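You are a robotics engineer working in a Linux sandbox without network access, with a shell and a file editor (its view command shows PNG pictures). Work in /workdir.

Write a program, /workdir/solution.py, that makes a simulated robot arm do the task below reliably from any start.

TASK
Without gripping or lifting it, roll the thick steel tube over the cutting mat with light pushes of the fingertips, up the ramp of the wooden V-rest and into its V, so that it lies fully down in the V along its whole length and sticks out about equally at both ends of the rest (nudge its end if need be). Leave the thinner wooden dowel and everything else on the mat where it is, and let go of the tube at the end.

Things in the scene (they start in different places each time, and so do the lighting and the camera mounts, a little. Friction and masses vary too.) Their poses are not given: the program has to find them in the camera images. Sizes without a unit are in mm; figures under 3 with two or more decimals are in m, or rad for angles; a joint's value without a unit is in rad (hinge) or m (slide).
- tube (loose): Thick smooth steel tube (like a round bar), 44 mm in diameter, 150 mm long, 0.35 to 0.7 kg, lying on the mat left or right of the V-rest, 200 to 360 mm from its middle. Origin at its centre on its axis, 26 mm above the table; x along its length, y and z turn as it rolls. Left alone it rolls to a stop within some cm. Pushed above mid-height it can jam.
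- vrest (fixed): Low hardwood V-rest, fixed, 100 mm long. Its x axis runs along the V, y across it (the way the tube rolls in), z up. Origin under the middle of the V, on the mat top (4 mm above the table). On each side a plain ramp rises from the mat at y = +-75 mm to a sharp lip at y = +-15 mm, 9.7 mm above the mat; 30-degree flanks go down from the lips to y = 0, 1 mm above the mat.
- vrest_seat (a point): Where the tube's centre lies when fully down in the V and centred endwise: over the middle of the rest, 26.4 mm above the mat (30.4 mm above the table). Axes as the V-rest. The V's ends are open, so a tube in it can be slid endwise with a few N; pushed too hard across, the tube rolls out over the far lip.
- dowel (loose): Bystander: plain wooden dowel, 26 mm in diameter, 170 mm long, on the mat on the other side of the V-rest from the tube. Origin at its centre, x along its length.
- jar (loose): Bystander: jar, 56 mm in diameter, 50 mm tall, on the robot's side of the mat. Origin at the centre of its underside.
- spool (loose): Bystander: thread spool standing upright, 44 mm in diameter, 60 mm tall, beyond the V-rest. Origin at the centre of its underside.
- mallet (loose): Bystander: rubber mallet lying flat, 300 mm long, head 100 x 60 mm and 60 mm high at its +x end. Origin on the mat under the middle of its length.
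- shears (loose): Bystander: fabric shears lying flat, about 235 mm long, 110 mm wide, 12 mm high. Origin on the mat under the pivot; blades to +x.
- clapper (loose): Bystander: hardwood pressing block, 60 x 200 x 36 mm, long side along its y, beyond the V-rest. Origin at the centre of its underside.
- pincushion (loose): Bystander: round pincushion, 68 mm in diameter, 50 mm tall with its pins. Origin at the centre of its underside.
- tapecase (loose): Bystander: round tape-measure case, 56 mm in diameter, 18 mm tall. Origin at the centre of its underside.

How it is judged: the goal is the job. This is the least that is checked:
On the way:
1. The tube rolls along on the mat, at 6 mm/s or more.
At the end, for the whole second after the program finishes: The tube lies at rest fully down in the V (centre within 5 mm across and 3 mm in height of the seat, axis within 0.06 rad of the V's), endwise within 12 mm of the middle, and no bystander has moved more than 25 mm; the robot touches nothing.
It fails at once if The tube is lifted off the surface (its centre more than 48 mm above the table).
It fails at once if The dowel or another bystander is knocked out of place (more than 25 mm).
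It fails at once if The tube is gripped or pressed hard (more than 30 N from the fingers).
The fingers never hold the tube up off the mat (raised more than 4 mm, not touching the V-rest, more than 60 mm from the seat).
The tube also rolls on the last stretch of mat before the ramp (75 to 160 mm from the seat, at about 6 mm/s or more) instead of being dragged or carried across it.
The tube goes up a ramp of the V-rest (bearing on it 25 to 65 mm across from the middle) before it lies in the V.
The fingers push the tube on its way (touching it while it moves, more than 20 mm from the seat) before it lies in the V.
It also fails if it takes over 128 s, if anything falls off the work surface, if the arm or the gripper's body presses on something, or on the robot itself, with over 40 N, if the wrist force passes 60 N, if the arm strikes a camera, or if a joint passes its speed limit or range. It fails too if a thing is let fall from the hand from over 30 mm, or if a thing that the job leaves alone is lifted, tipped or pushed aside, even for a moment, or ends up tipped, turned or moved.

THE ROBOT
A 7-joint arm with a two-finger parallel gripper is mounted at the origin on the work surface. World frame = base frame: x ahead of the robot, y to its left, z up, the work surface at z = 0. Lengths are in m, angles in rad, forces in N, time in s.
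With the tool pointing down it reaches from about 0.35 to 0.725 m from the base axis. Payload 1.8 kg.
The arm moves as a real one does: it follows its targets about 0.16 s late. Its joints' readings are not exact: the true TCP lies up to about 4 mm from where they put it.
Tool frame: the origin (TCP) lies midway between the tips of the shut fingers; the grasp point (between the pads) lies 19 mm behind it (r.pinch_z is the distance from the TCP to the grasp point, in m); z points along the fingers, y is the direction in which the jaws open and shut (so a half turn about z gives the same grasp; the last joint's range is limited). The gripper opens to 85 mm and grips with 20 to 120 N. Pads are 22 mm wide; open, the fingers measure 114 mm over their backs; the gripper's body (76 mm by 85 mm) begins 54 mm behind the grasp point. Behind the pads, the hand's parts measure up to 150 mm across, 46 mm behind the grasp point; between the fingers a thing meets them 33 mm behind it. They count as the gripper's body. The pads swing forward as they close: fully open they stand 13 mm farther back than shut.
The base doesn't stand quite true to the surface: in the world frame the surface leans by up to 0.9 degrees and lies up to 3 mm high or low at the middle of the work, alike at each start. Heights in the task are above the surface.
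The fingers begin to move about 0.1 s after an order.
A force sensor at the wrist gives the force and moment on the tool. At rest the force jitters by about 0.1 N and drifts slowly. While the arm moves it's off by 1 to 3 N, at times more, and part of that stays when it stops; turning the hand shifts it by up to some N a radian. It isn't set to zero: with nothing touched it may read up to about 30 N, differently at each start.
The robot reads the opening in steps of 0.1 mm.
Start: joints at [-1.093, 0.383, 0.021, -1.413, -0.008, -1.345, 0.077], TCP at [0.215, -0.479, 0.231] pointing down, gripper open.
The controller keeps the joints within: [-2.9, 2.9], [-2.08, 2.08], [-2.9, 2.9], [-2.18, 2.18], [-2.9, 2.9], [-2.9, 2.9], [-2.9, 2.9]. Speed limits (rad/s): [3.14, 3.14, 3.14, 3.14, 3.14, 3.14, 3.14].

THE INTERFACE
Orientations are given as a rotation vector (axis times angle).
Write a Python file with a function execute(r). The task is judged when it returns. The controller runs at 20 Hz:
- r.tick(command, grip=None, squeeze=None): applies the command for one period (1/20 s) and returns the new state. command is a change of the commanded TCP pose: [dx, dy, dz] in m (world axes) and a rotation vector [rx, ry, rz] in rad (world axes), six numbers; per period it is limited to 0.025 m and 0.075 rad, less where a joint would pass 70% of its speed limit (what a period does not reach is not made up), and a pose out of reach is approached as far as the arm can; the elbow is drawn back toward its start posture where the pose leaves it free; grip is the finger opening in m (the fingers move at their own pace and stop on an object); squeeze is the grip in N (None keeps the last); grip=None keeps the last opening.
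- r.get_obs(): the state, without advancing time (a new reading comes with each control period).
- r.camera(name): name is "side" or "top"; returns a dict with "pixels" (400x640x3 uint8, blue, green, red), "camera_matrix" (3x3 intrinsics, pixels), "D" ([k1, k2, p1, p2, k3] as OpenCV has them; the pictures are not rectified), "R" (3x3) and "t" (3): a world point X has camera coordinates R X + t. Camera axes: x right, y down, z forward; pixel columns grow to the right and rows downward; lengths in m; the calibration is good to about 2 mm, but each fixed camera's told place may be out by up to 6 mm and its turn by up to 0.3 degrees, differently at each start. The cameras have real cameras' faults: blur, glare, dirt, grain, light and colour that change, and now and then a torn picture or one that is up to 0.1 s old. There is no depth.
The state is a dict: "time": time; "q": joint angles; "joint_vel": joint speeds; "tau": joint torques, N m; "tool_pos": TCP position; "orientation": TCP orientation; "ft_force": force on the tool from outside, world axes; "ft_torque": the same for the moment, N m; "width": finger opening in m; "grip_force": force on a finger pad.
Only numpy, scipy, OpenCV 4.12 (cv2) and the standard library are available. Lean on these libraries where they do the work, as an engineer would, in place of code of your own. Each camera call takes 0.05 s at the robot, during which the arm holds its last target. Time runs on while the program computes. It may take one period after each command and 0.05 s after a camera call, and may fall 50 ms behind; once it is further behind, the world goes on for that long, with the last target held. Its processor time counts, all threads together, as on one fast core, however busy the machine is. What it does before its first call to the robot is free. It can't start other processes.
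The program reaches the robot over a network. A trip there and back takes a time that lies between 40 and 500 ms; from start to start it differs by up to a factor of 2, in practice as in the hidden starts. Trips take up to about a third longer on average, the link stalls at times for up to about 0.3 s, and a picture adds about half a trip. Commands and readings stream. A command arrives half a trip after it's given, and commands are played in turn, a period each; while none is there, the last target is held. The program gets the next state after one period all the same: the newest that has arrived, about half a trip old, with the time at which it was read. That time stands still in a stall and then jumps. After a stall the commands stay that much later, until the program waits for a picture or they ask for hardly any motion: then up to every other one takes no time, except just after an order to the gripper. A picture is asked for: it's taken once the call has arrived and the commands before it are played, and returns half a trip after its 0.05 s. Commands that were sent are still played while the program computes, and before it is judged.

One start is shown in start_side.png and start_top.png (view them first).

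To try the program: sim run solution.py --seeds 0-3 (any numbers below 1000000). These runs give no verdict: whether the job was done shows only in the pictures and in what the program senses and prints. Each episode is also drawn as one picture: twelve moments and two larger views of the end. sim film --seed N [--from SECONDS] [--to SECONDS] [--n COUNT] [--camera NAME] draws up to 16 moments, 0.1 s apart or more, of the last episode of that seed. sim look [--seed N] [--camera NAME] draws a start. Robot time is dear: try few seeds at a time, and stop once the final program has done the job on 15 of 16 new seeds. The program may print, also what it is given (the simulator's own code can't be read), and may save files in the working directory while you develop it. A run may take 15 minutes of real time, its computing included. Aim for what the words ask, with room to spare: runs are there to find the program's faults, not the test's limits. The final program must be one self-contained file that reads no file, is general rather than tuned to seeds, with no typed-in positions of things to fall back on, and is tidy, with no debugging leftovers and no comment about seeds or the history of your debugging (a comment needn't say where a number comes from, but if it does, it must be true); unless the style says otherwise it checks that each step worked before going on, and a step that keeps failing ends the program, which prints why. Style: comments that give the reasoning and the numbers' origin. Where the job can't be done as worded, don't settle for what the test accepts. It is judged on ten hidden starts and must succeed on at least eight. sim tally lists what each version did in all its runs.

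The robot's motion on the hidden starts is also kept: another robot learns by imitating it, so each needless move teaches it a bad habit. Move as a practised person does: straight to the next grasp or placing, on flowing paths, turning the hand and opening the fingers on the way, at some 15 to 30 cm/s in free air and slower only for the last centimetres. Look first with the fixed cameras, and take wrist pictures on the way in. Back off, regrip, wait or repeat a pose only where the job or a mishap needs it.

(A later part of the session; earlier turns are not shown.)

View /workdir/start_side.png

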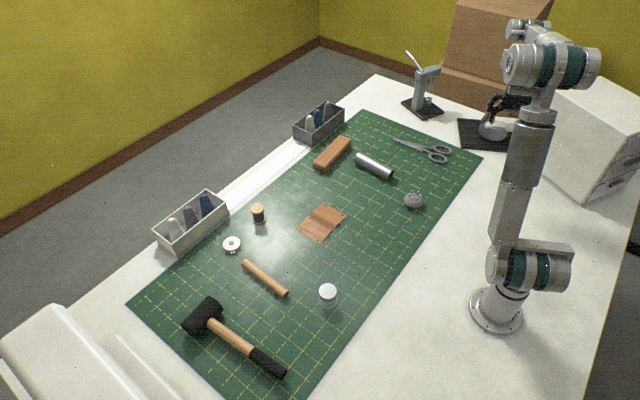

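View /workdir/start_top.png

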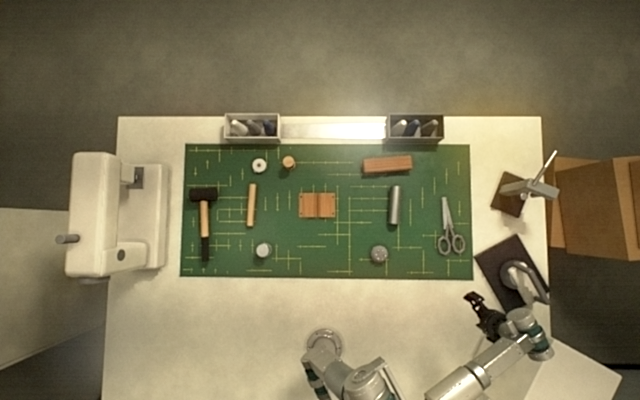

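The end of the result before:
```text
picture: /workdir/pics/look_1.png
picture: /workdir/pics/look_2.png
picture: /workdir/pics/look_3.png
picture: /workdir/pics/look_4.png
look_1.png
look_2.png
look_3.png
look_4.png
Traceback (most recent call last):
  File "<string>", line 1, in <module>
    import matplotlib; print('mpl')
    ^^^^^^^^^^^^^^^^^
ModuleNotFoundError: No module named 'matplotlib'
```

```bash
cd /workdir; cat > cap.py <<'E'
import numpy as np, pickle, time, os
def execute(r):
    o=r.get_obs()
    d={'obs':o}
    for n in ('top','side'):
        d[n]=[]
        for i in range(4):
            d[n].append(r.camera(n)); print(n, r.get_obs()['time'])
    k=len([f for f in os.listdir('data')])
    pickle.dump(d,open('data/c%d_%d.pkl'%(k,int(d['top'][0]['t'][0]*1e6)%1000),'wb'))
    print(o, r.pinch_z, [a for a in dir(r) if a[0]!='_'])
    for n in ('top','side'): print({k:v for k,v in d[n][0].items() if k!='pixels'})
E
mkdir -p data; sim run cap.py --seeds 0-3; ls data pics
```

View /workdir/pics/look_4.png

```text
seed 0: ran (6.09 s)
  peaks (forces smoothed over 0.04 s; joint_speed as a share of its limit): {'wrist_N': 0.26, 'joint_speed': 0.02}
  printed:
    top 0.4333
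    top 0.9917
    top 1.55
    top 2.1667
    side 2.8167
    side 3.4167
    side 4.0417
    side 4.5917
    {'time': 0.0, 'q': array([-1.08978455,  0.38340365,  0.02601687, -1.41391891, -0.00442507,
           -1.34302069,  0.08017872]), 'joint_vel': array([ 0.00515286,  0.00031515,  0.00535322,  0.00017458,  0.00019455,
            0.00229246, -0.00010852]), 'tau': array([-5.54585608e-01, -2.25617156e+01, -1.05404300e+00,  1.09453788e+01,
           -4.99795478e-01, -1.11033929e-01,  2.05941743e-02]), 'tool_pos': array([ 0.22030939, -0.47720686,  0.23077411]), 'orientation': array([-2.63763459,  1.69898433, -0.00591898]), 'ft_force': array([  3.58844094,   6.97864201, -11.69443404]), 'ft_torque': array([ 0.21943511, -0.00997772,  0.05882388]), 'grip_force': 0.0, 'width': 0.08541} 0.0187 ['IKError', 'camera', 'get_obs', 'pinch_z', 'tick']
    {'camera_matrix': array([[291.41111111,   0.        , 320.62222222],
           [  0.        , 291.23333333, 203.58888889],
           [  0.        ,   0.        ,   1.        ]]), 'D': array([0., 0., 0., 0., 0.]), 'R': array([[-0.00737457, -0.99997162,  0.00153821],
           [-0.99660925,  0.00722369, -0.08196227],
           [ 0.08194884, -0.00213743, -0.99663425]]), 't': array([-0.00806748,  0.57040973,  1.14935273])}
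    {'camera_matrix': array([[391.97,   0.  , 324.31],
           [  0.  , 391.51, 203.04],
           [  0.  ,   0.  ,   1.  ]]), 'D': array([-5.293e-02,  5.821e-02,  7.000e-05,  2.400e-04, -1.911e-02]), 'R': array([[-0.79435462, -0.60744617,  0.003146  ],
           [-0.44522616,  0.57868139, -0.68330192],
           [ 0.4132486 , -0.54418472, -0.73012916]]), 't': array([0.44388573, 0.29385665, 1.05674378])}
seed 1: ran (4.42 s)
  peaks (forces smoothed over 0.04 s; joint_speed as a share of its limit): {'wrist_N': 0.26, 'joint_speed': 0.02}
  printed:
    top 0.2583
    top 0.65
    top 1.0417
    top 1.4333
    side 1.8167
    side 2.2
    side 2.5917
    side 3.0
    {'time': 0.0, 'q': array([-1.08978191,  0.38340607,  0.02601319, -1.41392154, -0.00442432,
           -1.3430137 ,  0.0801735 ]), 'joint_vel': array([0.00529777, 0.00068319, 0.00724392, 0.00103189, 0.00031894,
           0.00154023, 0.0001754 ]), 'tau': array([-5.51587863e-01, -2.25394095e+01, -1.04331966e+00,  1.09719317e+01,
           -4.79925514e-01, -1.02466836e-01,  2.02449212e-02]), 'tool_pos': array([ 0.22030971, -0.47720774,  0.23077199]), 'orientation': array([-2.63763942,  1.69897947, -0.0059212 ]), 'ft_force': array([ 1.06179556, -6.59472166, -3.0139971 ]), 'ft_torque': array([ 0.02105387, -0.00951265,  0.00634188]), 'grip_force': 0.0, 'width': 0.08541} 0.0187 ['IKError', 'camera', 'get_obs', 'pinch_z', 'tick']
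    {'camera_matrix': array([[291.41111111,   0.        , 320.62222222],
           [  0.        , 291.23333333, 203.58888889],
           [  0.        ,   0.        ,   1.        ]]), 'D': array([0., 0., 0., 0., 0.]), 'R': array([[-0.02010889, -0.99979304, -0.00308309],
           [-0.99557382,  0.020307  , -0.09176275],
           [ 0.09180636,  0.0012242 , -0.99577613]]), 't': array([0.01375033, 0.56576567, 1.16608049])}
    {'camera_matrix': array([[391.97,   0.  , 324.31],
           [  0.  , 391.51, 203.04],
           [  0.  ,   0.  ,   1.  ]]), 'D': array([-5.293e-02,  5.821e-02,  7.000e-05,  2.400e-04, -1.911e-02]), 'R': array([[-0.8141394 , -0.58016948, -0.02409184],
           [-0.41292385,  0.6076201 , -0.67844802],
           [ 0.40825352, -0.54240316, -0.73425328]]), 't': array([0.46102547, 0.26894495, 1.0783791 ])}
seed 2: ran (6.11 s)
  peaks (forces smoothed over 0.04 s; joint_speed as a share of its limit): {'wrist_N': 0.26, 'joint_speed': 0.02}
  printed:
    top 0.4
    top 1.025
    top 1.6333
    top 2.2083
    side 2.8
    side 3.3833
    side 3.9667
    side 4.625
    {'time': 0.0, 'q': array([-1.08977835,  0.38340616,  0.02601489, -1.41391916, -0.0044272 ,
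           -1.34301158,  0.08017526]), 'joint_vel': array([ 0.00676162,  0.00107858,  0.00676784, -0.00054789,  0.00019661,
            0.00103458, -0.00013094]), 'tau': array([-5.54988018e-01, -2.25598840e+01, -1.07665785e+00,  1.09451355e+01,
           -4.93684492e-01, -1.09520048e-01, -3.53336668e-03]), 'tool_pos': array([ 0.22031221, -0.47720854,  0.23077285]), 'orientation': array([-2.63764616,  1.69897635, -0.00592571]), 'ft_force': array([ -0.2675684 ,  -2.56086776, -10.02035294]), 'ft_torque': array([ 0.06990391, -0.14220784,  0.03273254]), 'grip_force': 0.0, 'width': 0.08541} 0.0187 ['IKError', 'camera', 'get_obs', 'pinch_z', 'tick']
    {'camera_matrix': array([[291.41111111,   0.        , 320.62222222],
           [  0.        , 291.23333333, 203.58888889],
           [  0.        ,   0.        ,   1.        ]]), 'D': array([0., 0., 0., 0., 0.]), 'R': array([[ 0.01430232, -0.99957437,  0.02542661],
           [-0.99607733, -0.01646387, -0.08694192],
           [ 0.08732354, -0.0240834 , -0.99588884]]), 't': array([-0.01989926,  0.57225439,  1.17312488])}
    {'camera_matrix': array([[391.97,   0.  , 324.31],
           [  0.  , 391.51, 203.04],
           [  0.  ,   0.  ,   1.  ]]), 'D': array([-5.293e-02,  5.821e-02,  7.000e-05,  2.400e-04, -1.911e-02]), 'R': array([[-0.79896936, -0.6013178 , -0.00805374],
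           [-0.43480912,  0.58687774, -0.68301943],
           [ 0.4154383 , -0.54220976, -0.7303558 ]]), 't': array([0.45845057, 0.29955378, 1.09370967])}
seed 3: ran (4.28 s)
  peaks (forces smoothed over 0.04 s; joint_speed as a share of its limit): {'wrist_N': 0.26, 'joint_speed': 0.02}
  printed:
    top 0.2583
    top 0.6333
    top 1.0
    top 1.3667
    side 1.7417
    side 2.125
    side 2.5083
    side 2.875
    {'time': 0.0, 'q': array([-1.08978092,  0.38340569,  0.02601225, -1.41391946, -0.00442077,
           -1.34301509,  0.08017609]), 'joint_vel': array([ 0.00624433,  0.00127417,  0.00597838, -0.00031716, -0.00028351,
            0.00018503, -0.00026017]), 'tau': array([ -0.53234154, -22.55035853,  -1.06501209,  10.92476445,
            -0.49426441,  -0.09657305,   0.02490029]), 'tool_pos': array([ 0.22031085, -0.47720745,  0.23077284]), 'orientation': array([-2.63763475,  1.69898258, -0.00592496]), 'ft_force': array([ 3.27625678, -0.04516092,  0.24348248]), 'ft_torque': array([-0.00566085, -0.04655738,  0.01985032]), 'grip_force': 0.0, 'width': 0.08541} 0.0187 ['IKError', 'camera', 'get_obs', 'pinch_z', 'tick']
    {'camera_matrix': array([[291.41111111,   0.        , 320.62222222],
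           [  0.        , 291.23333333, 203.58888889],
           [  0.        ,   0.        ,   1.        ]]), 'D': array([0., 0., 0., 0., 0.]), 'R': array([[ 0.02351778, -0.99968038, -0.00927594],
           [-0.99809371, -0.02294885, -0.05729134],
           [ 0.05706016,  0.01060562, -0.99831441]]), 't': array([9.88506178e-04, 5.49850460e-01, 1.19010555e+00])}
    {'camera_matrix': array([[391.97,   0.  , 324.31],
           [  0.  , 391.51, 203.04],
           [  0.  ,   0.  ,   1.  ]]), 'D': array([-5.293e-02,  5.821e-02,  7.000e-05,  2.400e-04, -1.911e-02]), 'R': array([[-8.05155309e-01, -5.93063915e-01, -3.48629351e-04],
           [-4.21526751e-01,  5.72686371e-01, -7.03097090e-01],
           [ 4.17181168e-01, -5.65955398e-01, -7.11093777e-01]]), 't': array([0.43575415, 0.29406281, 1.07513927])}
4 run
data:
c0_988.pkl
c1_750.pkl
c2_101.pkl
c3_933.pkl

pics:
look_1.png
look_2.png
look_3.png
look_4.png
```

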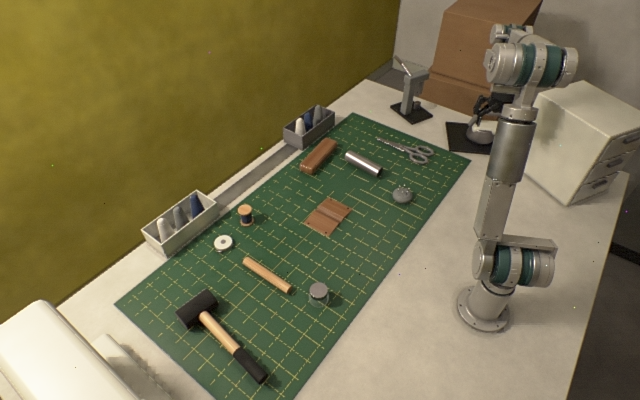

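```bash
cd /workdir; cat > view.py <<'E'
import numpy as np, cv2, pickle, glob,sys
def proj(c,P):
    return cv2.projectPoints(np.asarray(P,float).reshape(-1,3),cv2.Rodrigues(c['R'])[0],c['t'],c['camera_matrix'],c['D'])[0].reshape(-1,2)
def ortho(c,z,res=0.0012):
    xs=np.arange(0.8,0.2,-res); ys=np.arange(0.6,-0.6,-res)
    X,Y=np.meshgrid(xs,ys,indexing='ij')
    uv=proj(c,np.stack([X,Y,X*0+z],-1)).reshape(*X.shape,2).astype(np.float32)
    return cv2.remap(c['pixels'],uv[...,0],uv[...,1],cv2.INTER_CUBIC)
if __name__=='__main__':
    rows=[]
    for f in sorted(glob.glob('data/c*.pkl'))[:4]:
        d=pickle.load(open(f,'rb'))
        rows.append(np.hstack([ortho(d[n][0],0.004) for n in ('top','side')]))
    cv2.imwrite('v.png',np.vstack(rows))
E
python3 view.py
```

View /workdir/v.png

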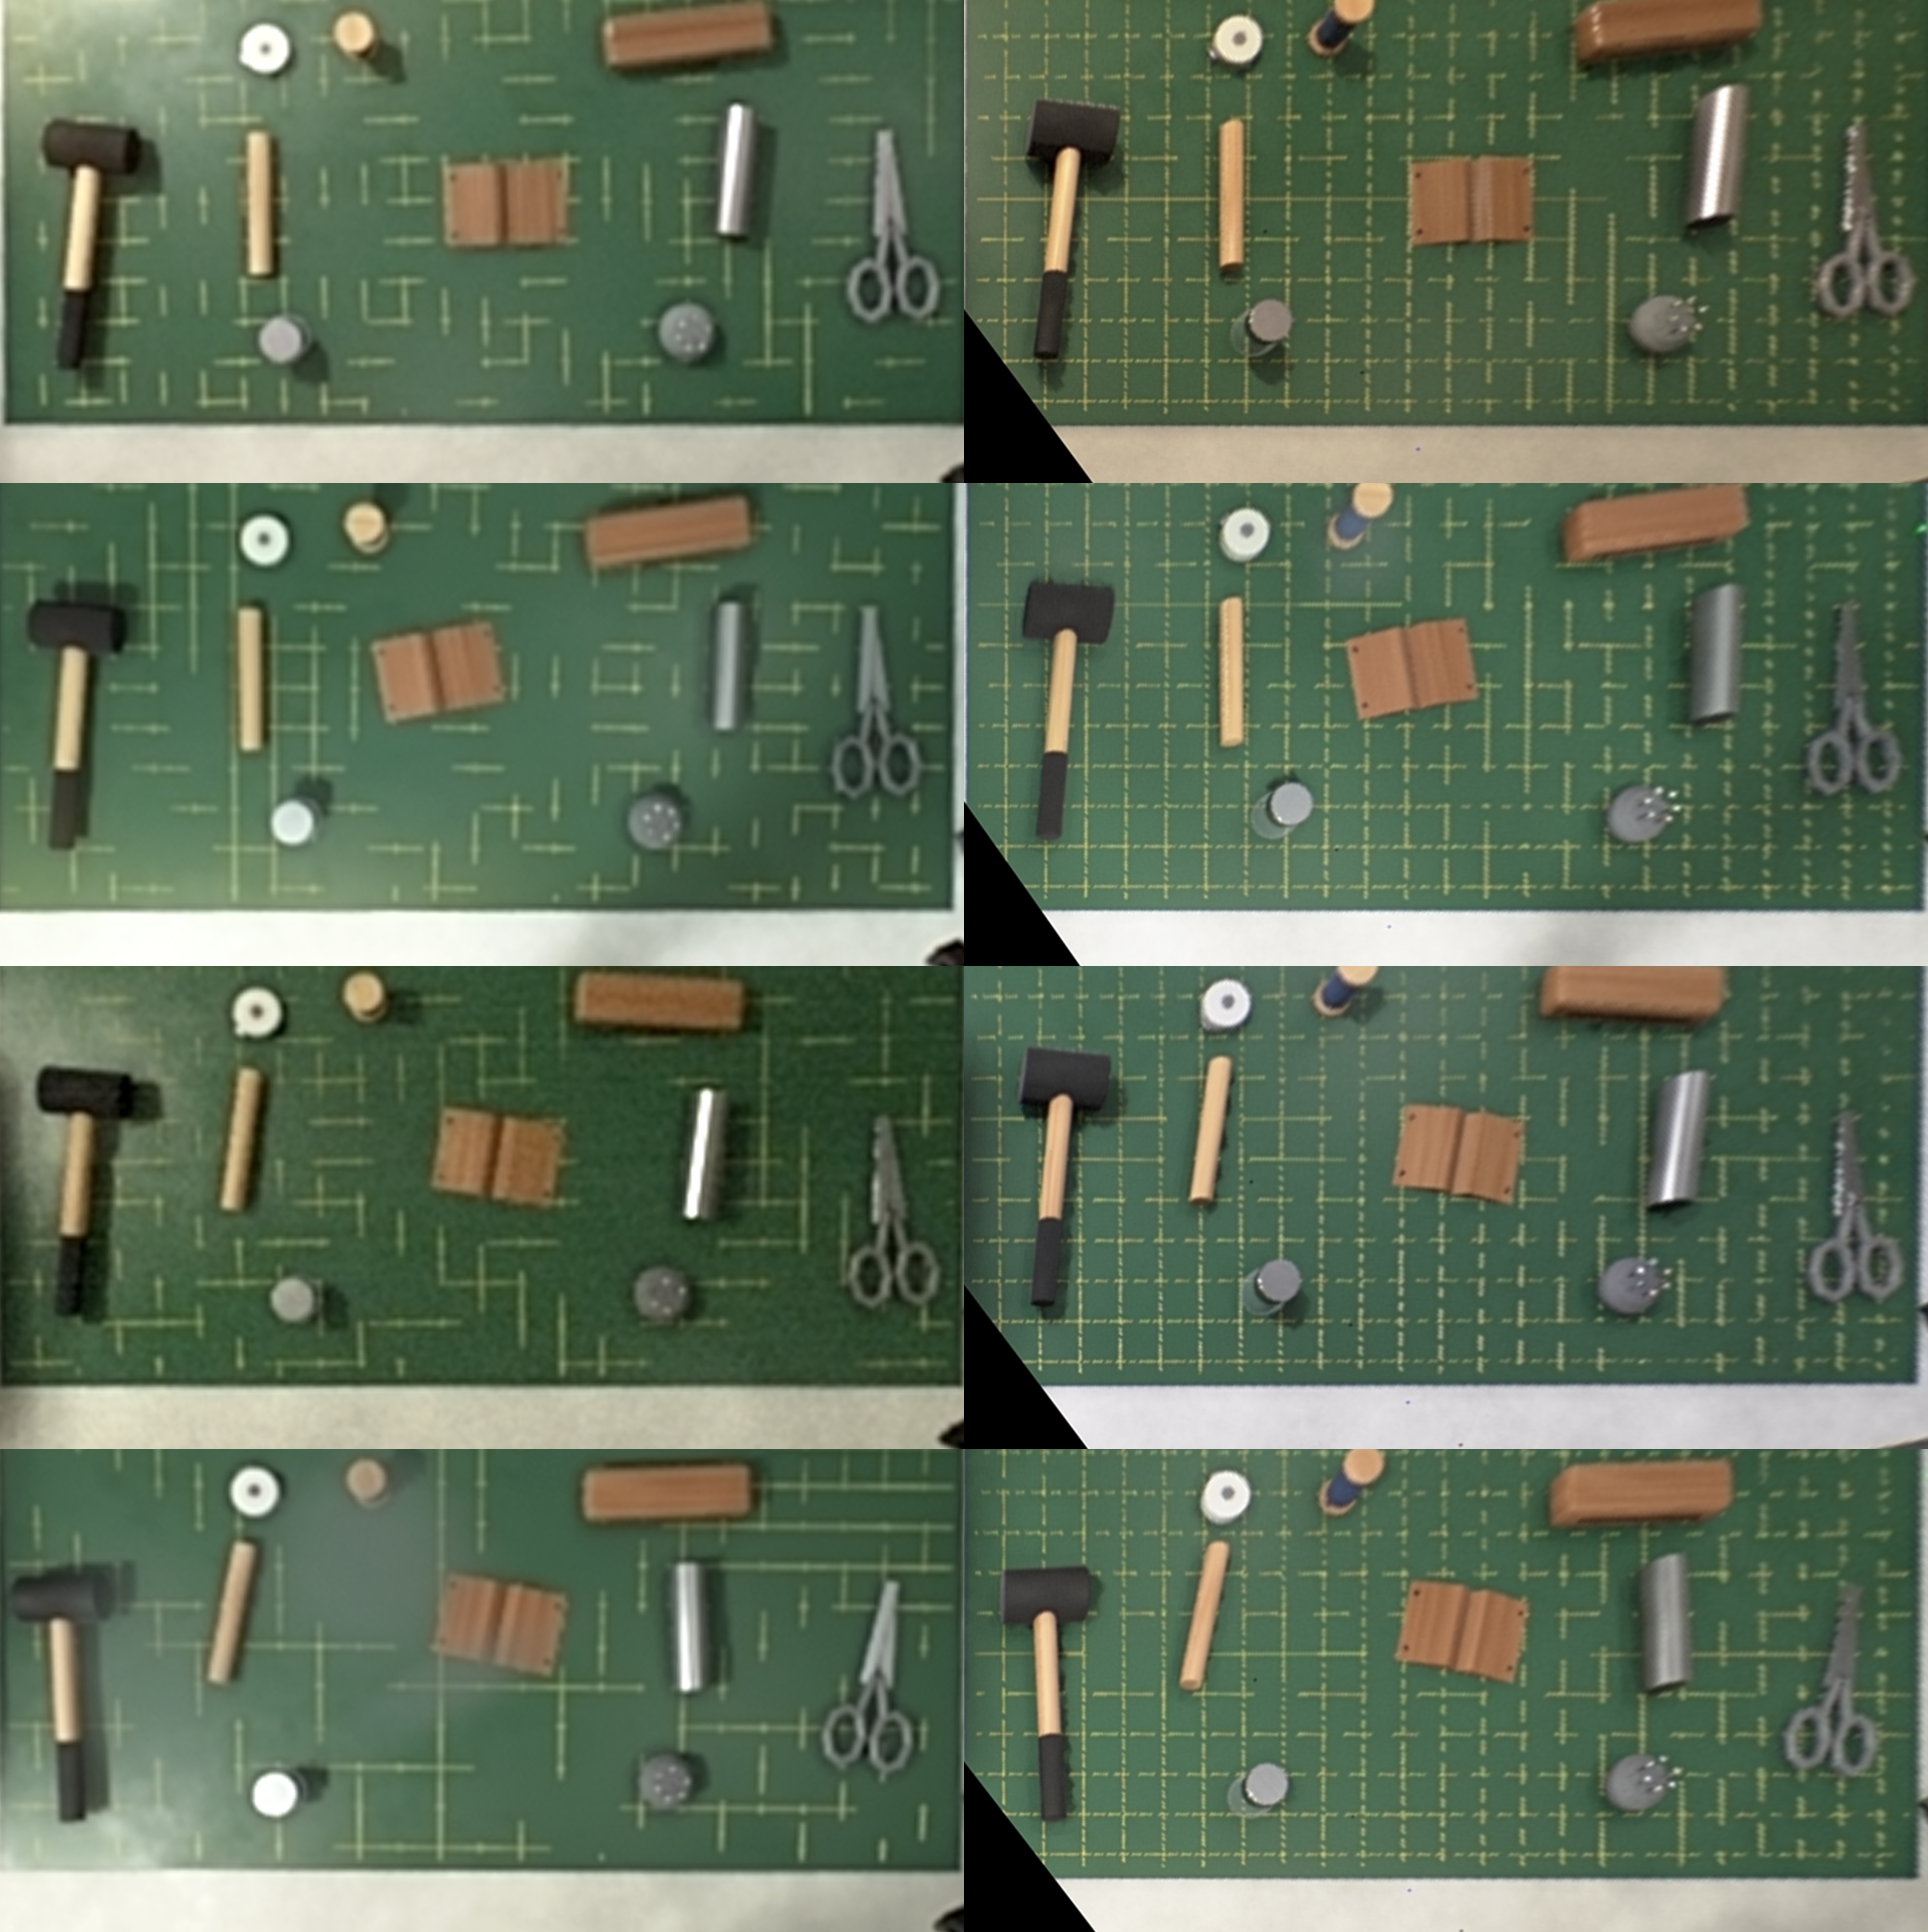

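```bash
cd /workdir; mkdir -p looks; for s in $(seq 4 33); do f=$(sim look --seed $s --camera top | cut -d' ' -f2); mv $f looks/top_$s.png; done; python3 -c "
import cv2,numpy as np
im=[cv2.resize(cv2.imread(f'looks/top_{s}.png')[120:300,160:490],None,fx=1.2,fy=1.2) for s in range(4,34)]
for i,m in enumerate(im): cv2.putText(m,str(i+4),(5,20),0,0.7,(0,0,255),2)
cv2.imwrite('v.png',np.vstack([np.hstack(im[i:i+5]) for i in range(0,30,5)]))"
```

View /workdir/v.png

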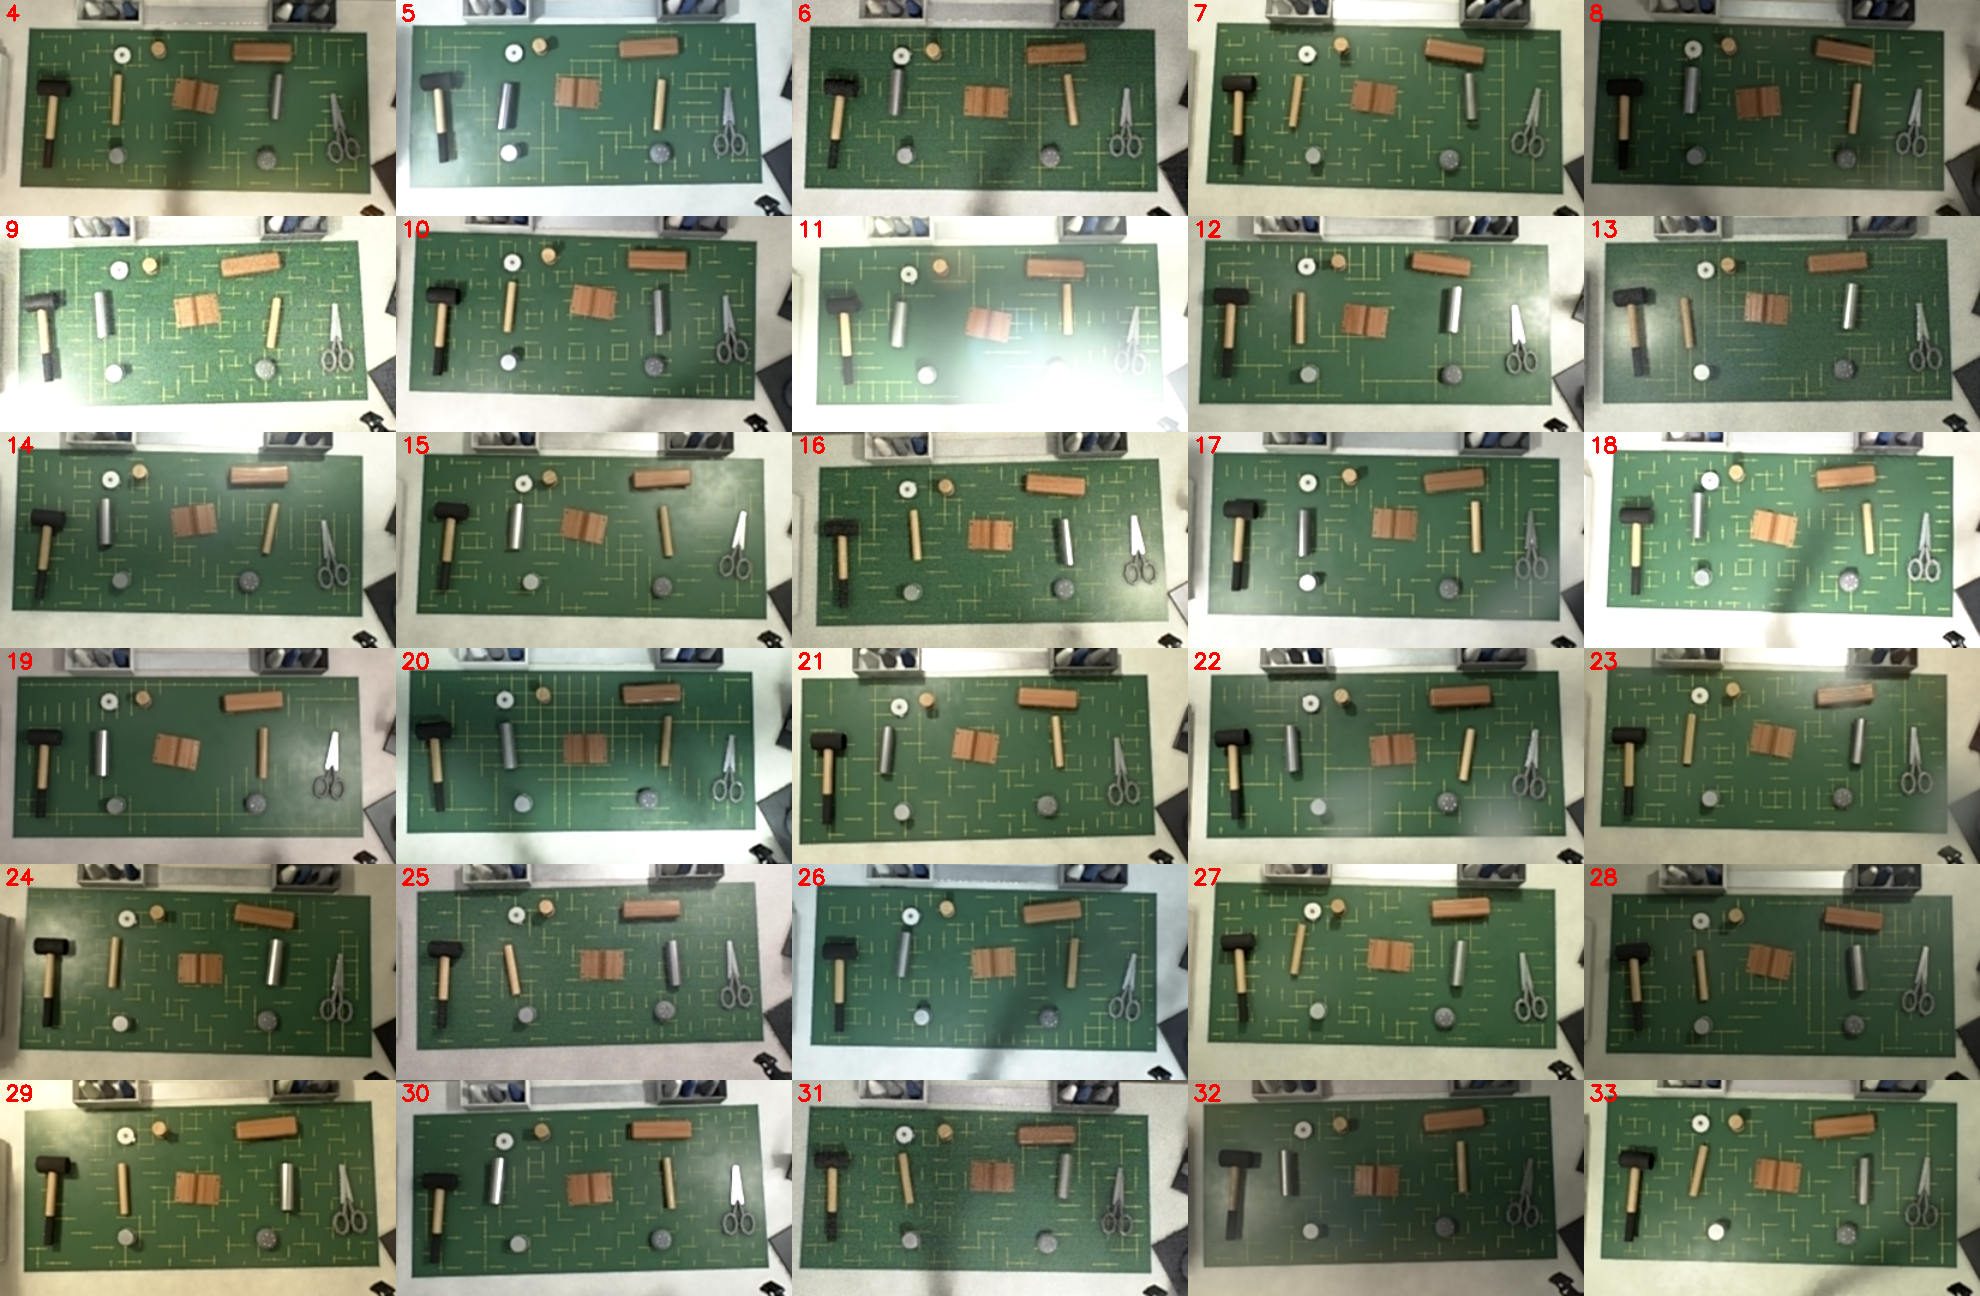

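```bash
cd /workdir; rm data/*.tmp 2>/dev/null; sed -i 's/range(4)/range(2)/; /print(o,/d; /for n in (.top.,.side.): print/d' cap.py; sim run cap.py --seeds 11 | head -1;  sim run cap.py --seeds 18| head -1; sim run cap.py --seeds 32| head -1; sim run cap.py --seeds 9| head -1
cat > v2.py <<'E'
from view import *
rows=[]
for f in sorted(glob.glob('data/c*.pkl'))[2:]:
    d=pickle.load(open(f,'rb'))
    row=[]
    for n in ('top','side'):
        o=ortho(d[n][0],0.02,0.002)[20:220,80:520].astype(np.float32)
        B,G,R=o[...,0],o[...,1],o[...,2]
        row+=[o,np.dstack([np.clip(100+(G-(R+B)/2)*4,0,255)]*3)]
    rows.append(np.hstack(row))
cv2.imwrite('v.png',np.vstack(rows))
E
python3 v2.py
```

View /workdir/v.png

```text
seed 11: ran (3.08 s)
seed 18: ran (3.38 s)
seed 32: ran (2.97 s)
seed 9: ran (3.31 s)
[ WARN:0@0.617] global loadsave.cpp:1063 imwrite_ Unsupported depth image for selected encoder is fallbacked to CV_8U.
```

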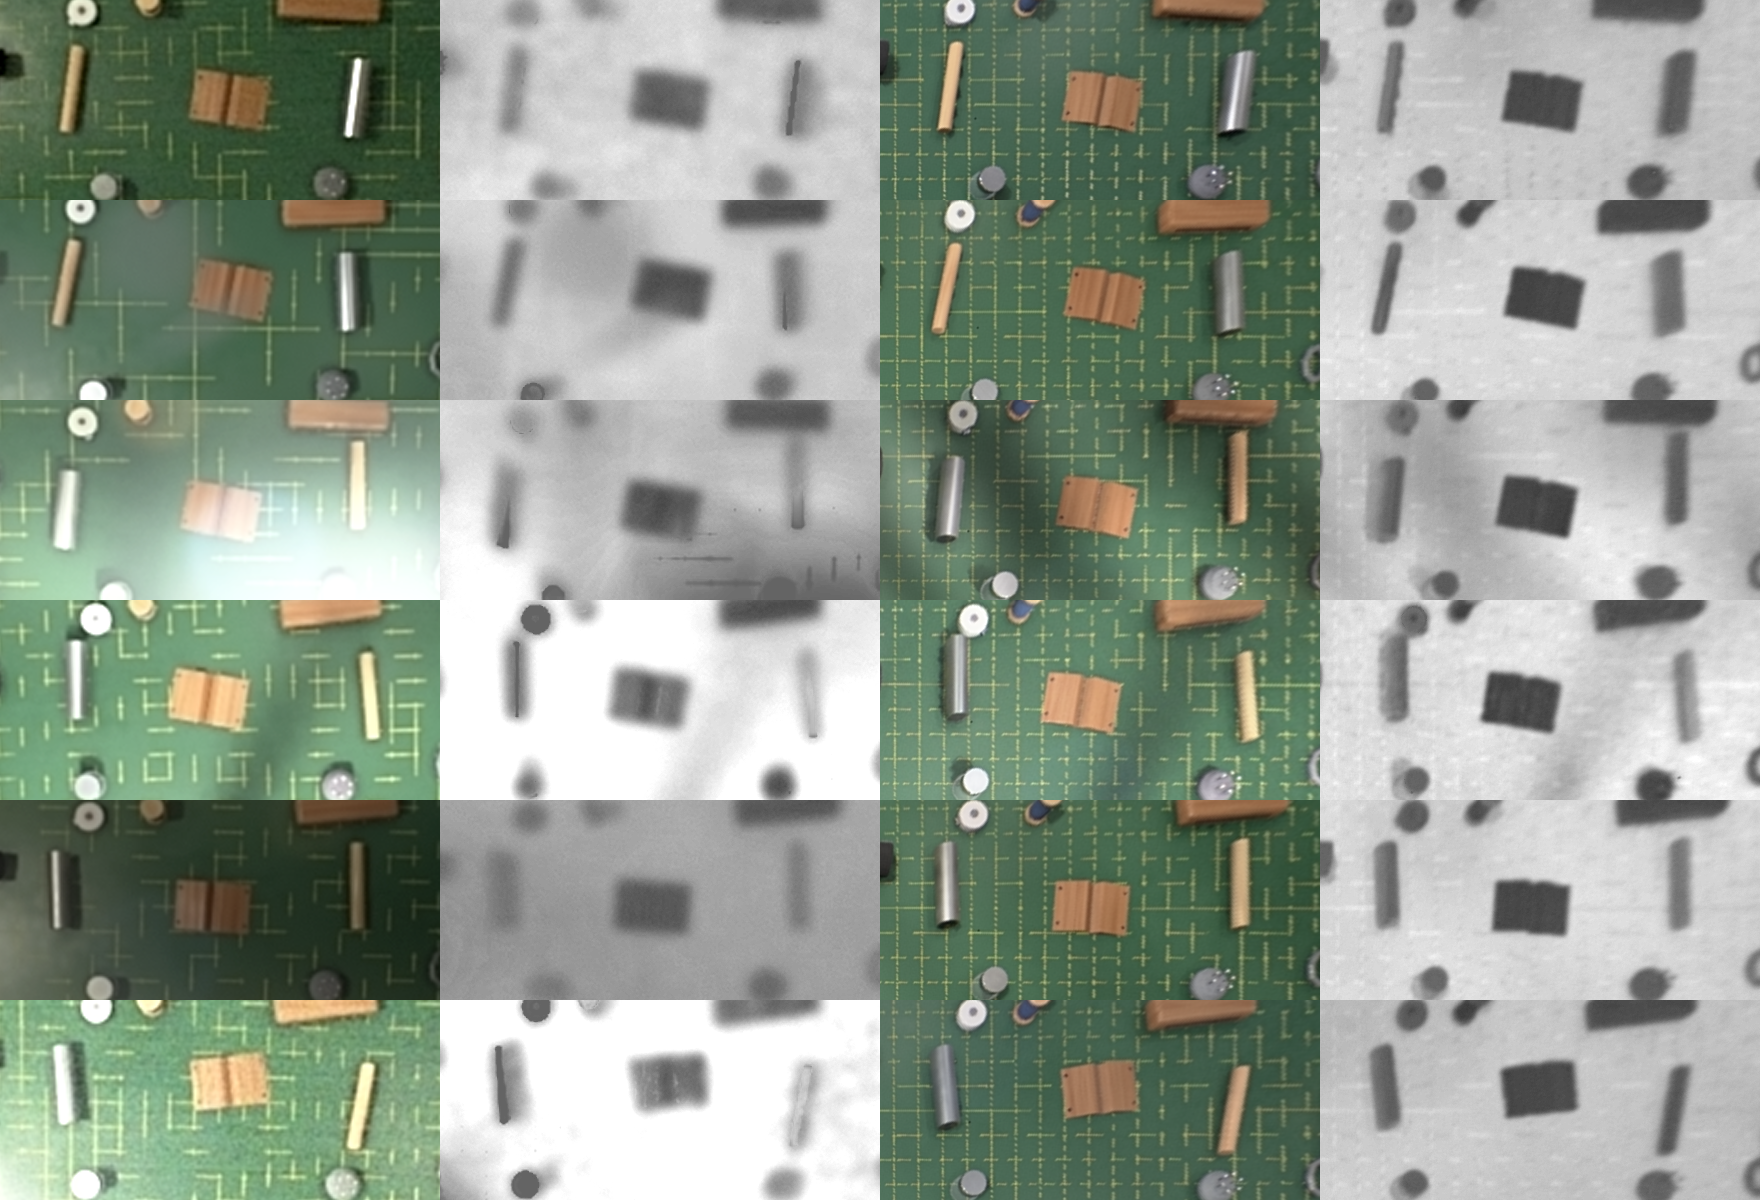

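```bash
cd /workdir; cat > vis.py <<'E'
import numpy as np, cv2
from scipy.optimize import least_squares
from scipy.spatial.transform import Rotation
from scipy.special import expit
MAT=0.004; RAD=0.022; LEN=0.150
def project(cam,P):
    return cv2.projectPoints(np.asarray(P,float).reshape(-1,3),cv2.Rodrigues(cam['R'])[0],cam['t'],cam['camera_matrix'],cam['D'])[0].reshape(-1,2)
def chroma(cam):
    b,g,r=cv2.split(cam['pixels'].astype(np.float32))
    return np.dstack([r-g,(r+g)/2-b])
def place(P,pose,z):
    c,s=np.cos(pose[2]),np.sin(pose[2])
    return P@np.array([[c,s,0],[-s,c,0],[0,0,1]])+[pose[0],pose[1],z]
_a=np.linspace(0,2*np.pi,20,endpoint=False)
TUBE=np.array([[x,RAD*np.cos(a),RAD*np.sin(a)] for x in(-LEN/2,LEN/2) for a in _a])
REST=np.array([[x,y,z] for x in(-.05,.05) for y,z in((-.075,0),(.075,0),(-.015,.0097),(.015,.0097))])
def outside(uv,px):
    h=uv[cv2.convexHull(uv.astype(np.float32),returnPoints=False)[:,0]]
    e=np.roll(h,-1,0)-h
    n=np.stack([e[:,1],-e[:,0]],1)/np.linalg.norm(e,axis=1)[:,None]
    return (px@n.T-(n*h).sum(1)).max(1)
STEP=0.004
XS=np.arange(0.33,0.78,STEP); YS=np.arange(-0.55,0.55,STEP)
def plan_view(cam,z):
    X,Y=np.meshgrid(XS,YS,indexing='ij')
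    p=np.stack([X,Y,X*0+z],-1)@cam['R'].T+cam['t']
    uv=project(cam,np.stack([X,Y,X*0+z],-1)).reshape(*X.shape,2).astype(np.float32)
    return cv2.remap(chroma(cam),uv,None,cv2.INTER_LINEAR)
def match(m,half,yaws,allowed=None):
    g=np.arange(-28,29)*STEP; X,Y=np.meshgrid(g,g,indexing='ij'); best=(-1e9,)
    for a in yaws:
        d=np.maximum(abs(X*np.cos(a)+Y*np.sin(a))-half[0],abs(-X*np.sin(a)+Y*np.cos(a))-half[1])
        i=(d<0)*1.;o=((d>0)&(d<0.02))*1.
        s=cv2.filter2D(m,-1,(i/i.sum()-o/o.sum()).astype(np.float32))
        if allowed is not None: s=np.where(allowed,s,-1e9)
        k=np.unravel_index(s.argmax(),s.shape)
        if s[k]>best[0]: best=(s[k],np.array([XS[k[0]],YS[k[1]],a]))
    return best
def fit(cam,shape,pose,z,blur,others=(),hide=()):
    C=chroma(cam); pose=np.array(pose,float)
    for it in range(2):
        uv=project(cam,place(shape,pose,z))
        lo=np.maximum(uv.min(0)-10,0).astype(int); hi=np.minimum(uv.max(0)+10,[639,399]).astype(int)
        px=np.mgrid[lo[0]:hi[0],lo[1]:hi[1]].reshape(2,-1).T
        px=px[outside(uv,px)<7]
        for h in hide: px=px[outside(project(cam,h),px)>1]
        obs=C[px[:,1],px[:,0]]; q=(px-px.mean(0))/30
        oth=[expit(-outside(project(cam,o),px)/blur) for o in others]
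        w=np.ones(len(px))
        def res(p,full=False):
            a=expit(-outside(project(cam,place(shape,p,z)),px)/blur)
            A=np.column_stack([a,np.ones(len(a)),q]+[o*(1-a) for o in oth])
            co=np.linalg.lstsq(A*w[:,None],obs*w[:,None],rcond=None)[0]
            e=obs-A@co
            return (e,co) if full else (e*w[:,None]).ravel()
        for k in range(2):
            e,co=res(pose,True); con=np.linalg.norm(co[0])
            w=1/np.sqrt(1+(np.linalg.norm(e,axis=1)/(0.3*con))**2)**1
            s=least_squares(res,pose,x_scale=[.002,.002,.03],diff_step=None,max_nfev=6,xtol=1e-4,ftol=1e-3); pose=s.x
    e,co=res(pose,True)
    return pose,np.linalg.norm(co[0]),np.median(np.linalg.norm(e,axis=1))
def survey(cams):
    red=sum(plan_view(c,MAT+.005)[...,0] for c in cams)
    s,rest=match(red,(.05,.075),np.arange(-.4,.41,.1))
    grey=0
    for c in cams:
        v=plan_view(c,MAT+RAD); mat=np.median(v.reshape(-1,2),0)
        grey=grey-np.minimum(np.linalg.norm(v,axis=2)/np.linalg.norm(mat),1.)
    X,Y=np.meshgrid(XS,YS,indexing='ij'); d=np.hypot(X-rest[0],Y-rest[1])
    s2,tube=match(grey.astype(np.float32),(LEN/2,RAD+.002),np.arange(-.4,.41,.1),(d>.18)&(d<.38)&(abs(X-rest[0])<.14))
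    return rest,tube,s,s2
BLUR={'top':1.2,'side':0.7}
if __name__=='__main__':
    import pickle,glob,time
    np.set_printoptions(precision=1,suppress=True)
    rows=[]
    for f in sorted(glob.glob('data/c*.pkl')):
        d=pickle.load(open(f,'rb'));t=time.process_time()
        rest,tube,s,s2=survey([d['top'][0],d['side'][0]]);print(f,rest*1e3,tube*1e3,s,s2,time.process_time()-t)
        row=[]
        for n in('top','side'):
          for c in d[n][:2]:
            t=time.process_time()
            a=fit(c,REST,rest,MAT,BLUR[n]);b=fit(c,TUBE,tube,MAT+RAD,BLUR[n])
            print('  ',n.ljust(4),a[0]*1e3,b[0]*1e3,(b[0]-a[0])*1e3,np.array(a[1:]+b[1:]),round(time.process_time()-t,2))
          for sh,p,z in((REST,a[0],MAT),(TUBE,b[0],MAT+RAD)):
            uv=project(c,place(sh,p,z));o=(uv.mean(0)-35).astype(int)
            im=cv2.resize(c['pixels'][o[1]:o[1]+70,o[0]:o[0]+70],None,fx=5,fy=5,interpolation=cv2.INTER_CUBIC)
            cv2.polylines(im,[cv2.convexHull(((uv-o+.5)*5-.5).round().astype(np.int32))],True,(255,0,255));row.append(im)
        rows.append(np.hstack(row))
    cv2.imwrite('v.png',np.vstack(rows[2:]))
E
python3 vis.py
```

View /workdir/v.png

```text
data/c0_988.pkl [546. -26.  -0.] [ 582. -298.   -0.] 96.971535 0.7221573 0.08944602400000001
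   top  [546.8 -29.9  29.8] [ 583.5 -309.4  -80. ] [  36.7 -279.5 -109.8] [76.5  3.  27.4  3.1] 0.04
   top  [546.9 -30.   30.2] [ 583.6 -309.7  -74.1] [  36.7 -279.7 -104.3] [76.6  3.1 27.5  3. ] 0.04
   side [549.4 -30.2  28.7] [ 590.5 -312.9  -85.2] [  41.1 -282.6 -113.9] [73.6  4.3 30.   3.7] 0.04
   side [549.4 -30.2  29.1] [ 590.6 -313.   -86.3] [  41.2 -282.8 -115.4] [73.6  4.3 30.   3.7] 0.04
data/c1_750.pkl [566.  50. 200.] [ 574. -310.   -0.] 114.131805 0.84365785 0.08145624200000001
   top  [566.1  54.6 185. ] [ 570.8 -301.6  -41.4] [   4.6 -356.2 -226.4] [83.2  3.7 17.6  2. ] 0.04
   top  [566.2  54.6 185. ] [ 570.3 -301.7  -44.1] [   4.2 -356.3 -229. ] [83.2  3.7 17.5  2. ] 0.04
   side [568.9  43.4 181. ] [ 570.4 -309.9  -24.2] [   1.5 -353.3 -205.2] [89.1  3.3 26.6  2.8] 0.04
   side [568.9  43.4 181. ] [ 570.4 -309.8  -23.7] [   1.5 -353.3 -204.7] [89.2  3.3 26.6  2.8] 0.04
data/c2_101.pkl [ 566.  -14. -200.] [ 566. -266. -200.] 101.27311 0.87652797 0.06519807500000008
   top  [ 562.6  -19.3 -155.3] [ 563.7 -272.2 -101.8] [   1.1 -252.9   53.5] [76.2  3.4 23.5  3.2] 0.04
   top  [ 562.4  -19.6 -156.8] [ 563.2 -272.8  -89. ] [   0.8 -253.2   67.8] [77.1  3.3 23.7  3.1] 0.04
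   side [ 566.4  -15.2 -159.1] [ 569.1 -266.  -123. ] [   2.7 -250.9   36.1] [86.2  3.7 26.8  4. ] 0.04
   side [ 566.4  -15.2 -159.3] [ 569.1 -266.  -124.7] [   2.7 -250.8   34.6] [86.3  3.7 27.   4. ] 0.04
data/c3_933.pkl [ 574.  -18. -200.] [ 574. -254.   -0.] 100.43772 1.0488179 0.06453059500000013
   top  [ 584.8  -23.  -197.5] [ 575.9 -255.1   31.7] [  -8.9 -232.2  229.2] [65.7  4.6 21.7  2.4] 0.04
   top  [ 584.7  -22.9 -197.5] [ 575.8 -255.    34. ] [  -8.9 -232.1  231.5] [65.8  4.5 21.8  2.4] 0.04
   side [ 573.2  -19.5 -190.1] [ 567.3 -249.2   43.9] [  -5.8 -229.7  234. ] [92.5  3.3 28.8  2.8] 0.04
   side [ 573.2  -19.6 -190.1] [ 567.4 -249.3   44.2] [  -5.7 -229.7  234.3] [92.9  3.4 28.8  2.8] 0.04
data/c4_49.pkl [ 554.   -2. -200.] [546. 306.  -0.] 94.73282 0.90569586 0.0780454300000002
   top  [ 543.8    0.9 -200. ] [539.  308.6 -62.9] [ -4.9 307.7 137.1] [52.3  4.9 27.9  3.1] 0.04
   top  [ 541.8   -0.  -202.5] [542.9 308.3 -70.1] [  1.  308.3 132.4] [59.5  4.8 25.1  2.5] 0.04
   side [ 554.9   -3.5 -186.3] [ 557.4  303.2 -101.7] [  2.5 306.7  84.6] [92.   6.1 20.5  3.9] 0.04
   side [ 554.2   -2.8 -184.4] [557.8 302.8 -82.9] [  3.6 305.6 101.5] [78.2  4.3 17.7  3.6] 0.04
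data/c5_115.pkl [ 562.   30. -200.] [594. 290.  -0.] 130.65741 1.045637 0.0812232719999999
   top  [ 565.2   24.6 -168.6] [601.6 286.9  17.6] [ 36.4 262.4 186.2] [107.8   4.9  37.6   3.7] 0.04
   top  [ 565.2   24.5 -168.2] [602.  287.1  15.6] [ 36.8 262.6 183.7] [107.5   5.   37.7   3.6] 0.04
   side [ 564.    29.  -167.3] [599.7 290.6   5.6] [ 35.7 261.6 172.9] [102.6   4.4  25.1   6.6] 0.04
   side [ 564.    29.  -166.6] [600.  290.4   5.6] [ 36.  261.4 172.2] [102.5   4.4  25.1   6.6] 0.04
data/c6_715.pkl [ 550.   10. -100.] [578. 306.  -0.] 90.83275 0.7626779 0.08348231200000011
   top  [548.7  16.3 -71.2] [578.4 308.7  53.5] [ 29.7 292.4 124.7] [44.   2.4  8.5  1.9] 0.04
   top  [548.2  16.3 -73.8] [579.1 309.8  70.1] [ 30.9 293.6 144. ] [46.6  2.5  8.9  1.9] 0.04
   side [552.4   8.  -63.9] [585.  309.4  34.8] [ 32.6 301.3  98.7] [91.8  3.7 30.1  4.1] 0.05
   side [552.3   8.1 -63.4] [585.  309.4  35. ] [ 32.7 301.2  98.4] [90.3  3.3 30.   4.1] 0.05
data/c7_655.pkl [594. -10. 100.] [586. 310. 100.] 107.58154 1.0810657 0.08101135100000034
   top  [600.2 -18.9  94.9] [591.1 308.5  51.2] [ -9.1 327.3 -43.6] [97.2  5.6 36.9  5.3] 0.04
   top  [599.9 -19.4 100.9] [590.6 308.2  58.7] [ -9.4 327.5 -42.1] [98.3  5.7 37.   5. ] 0.04
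   side [590.5  -9.6 112.1] [581.4 312.9 104.8] [ -9.1 322.4  -7.2] [81.6  2.9 24.7  3.5] 0.04
   side [590.5  -9.5 112.3] [581.5 312.9 104.3] [ -8.9 322.4  -8. ] [81.5  3.  24.7  3.4] 0.04
```

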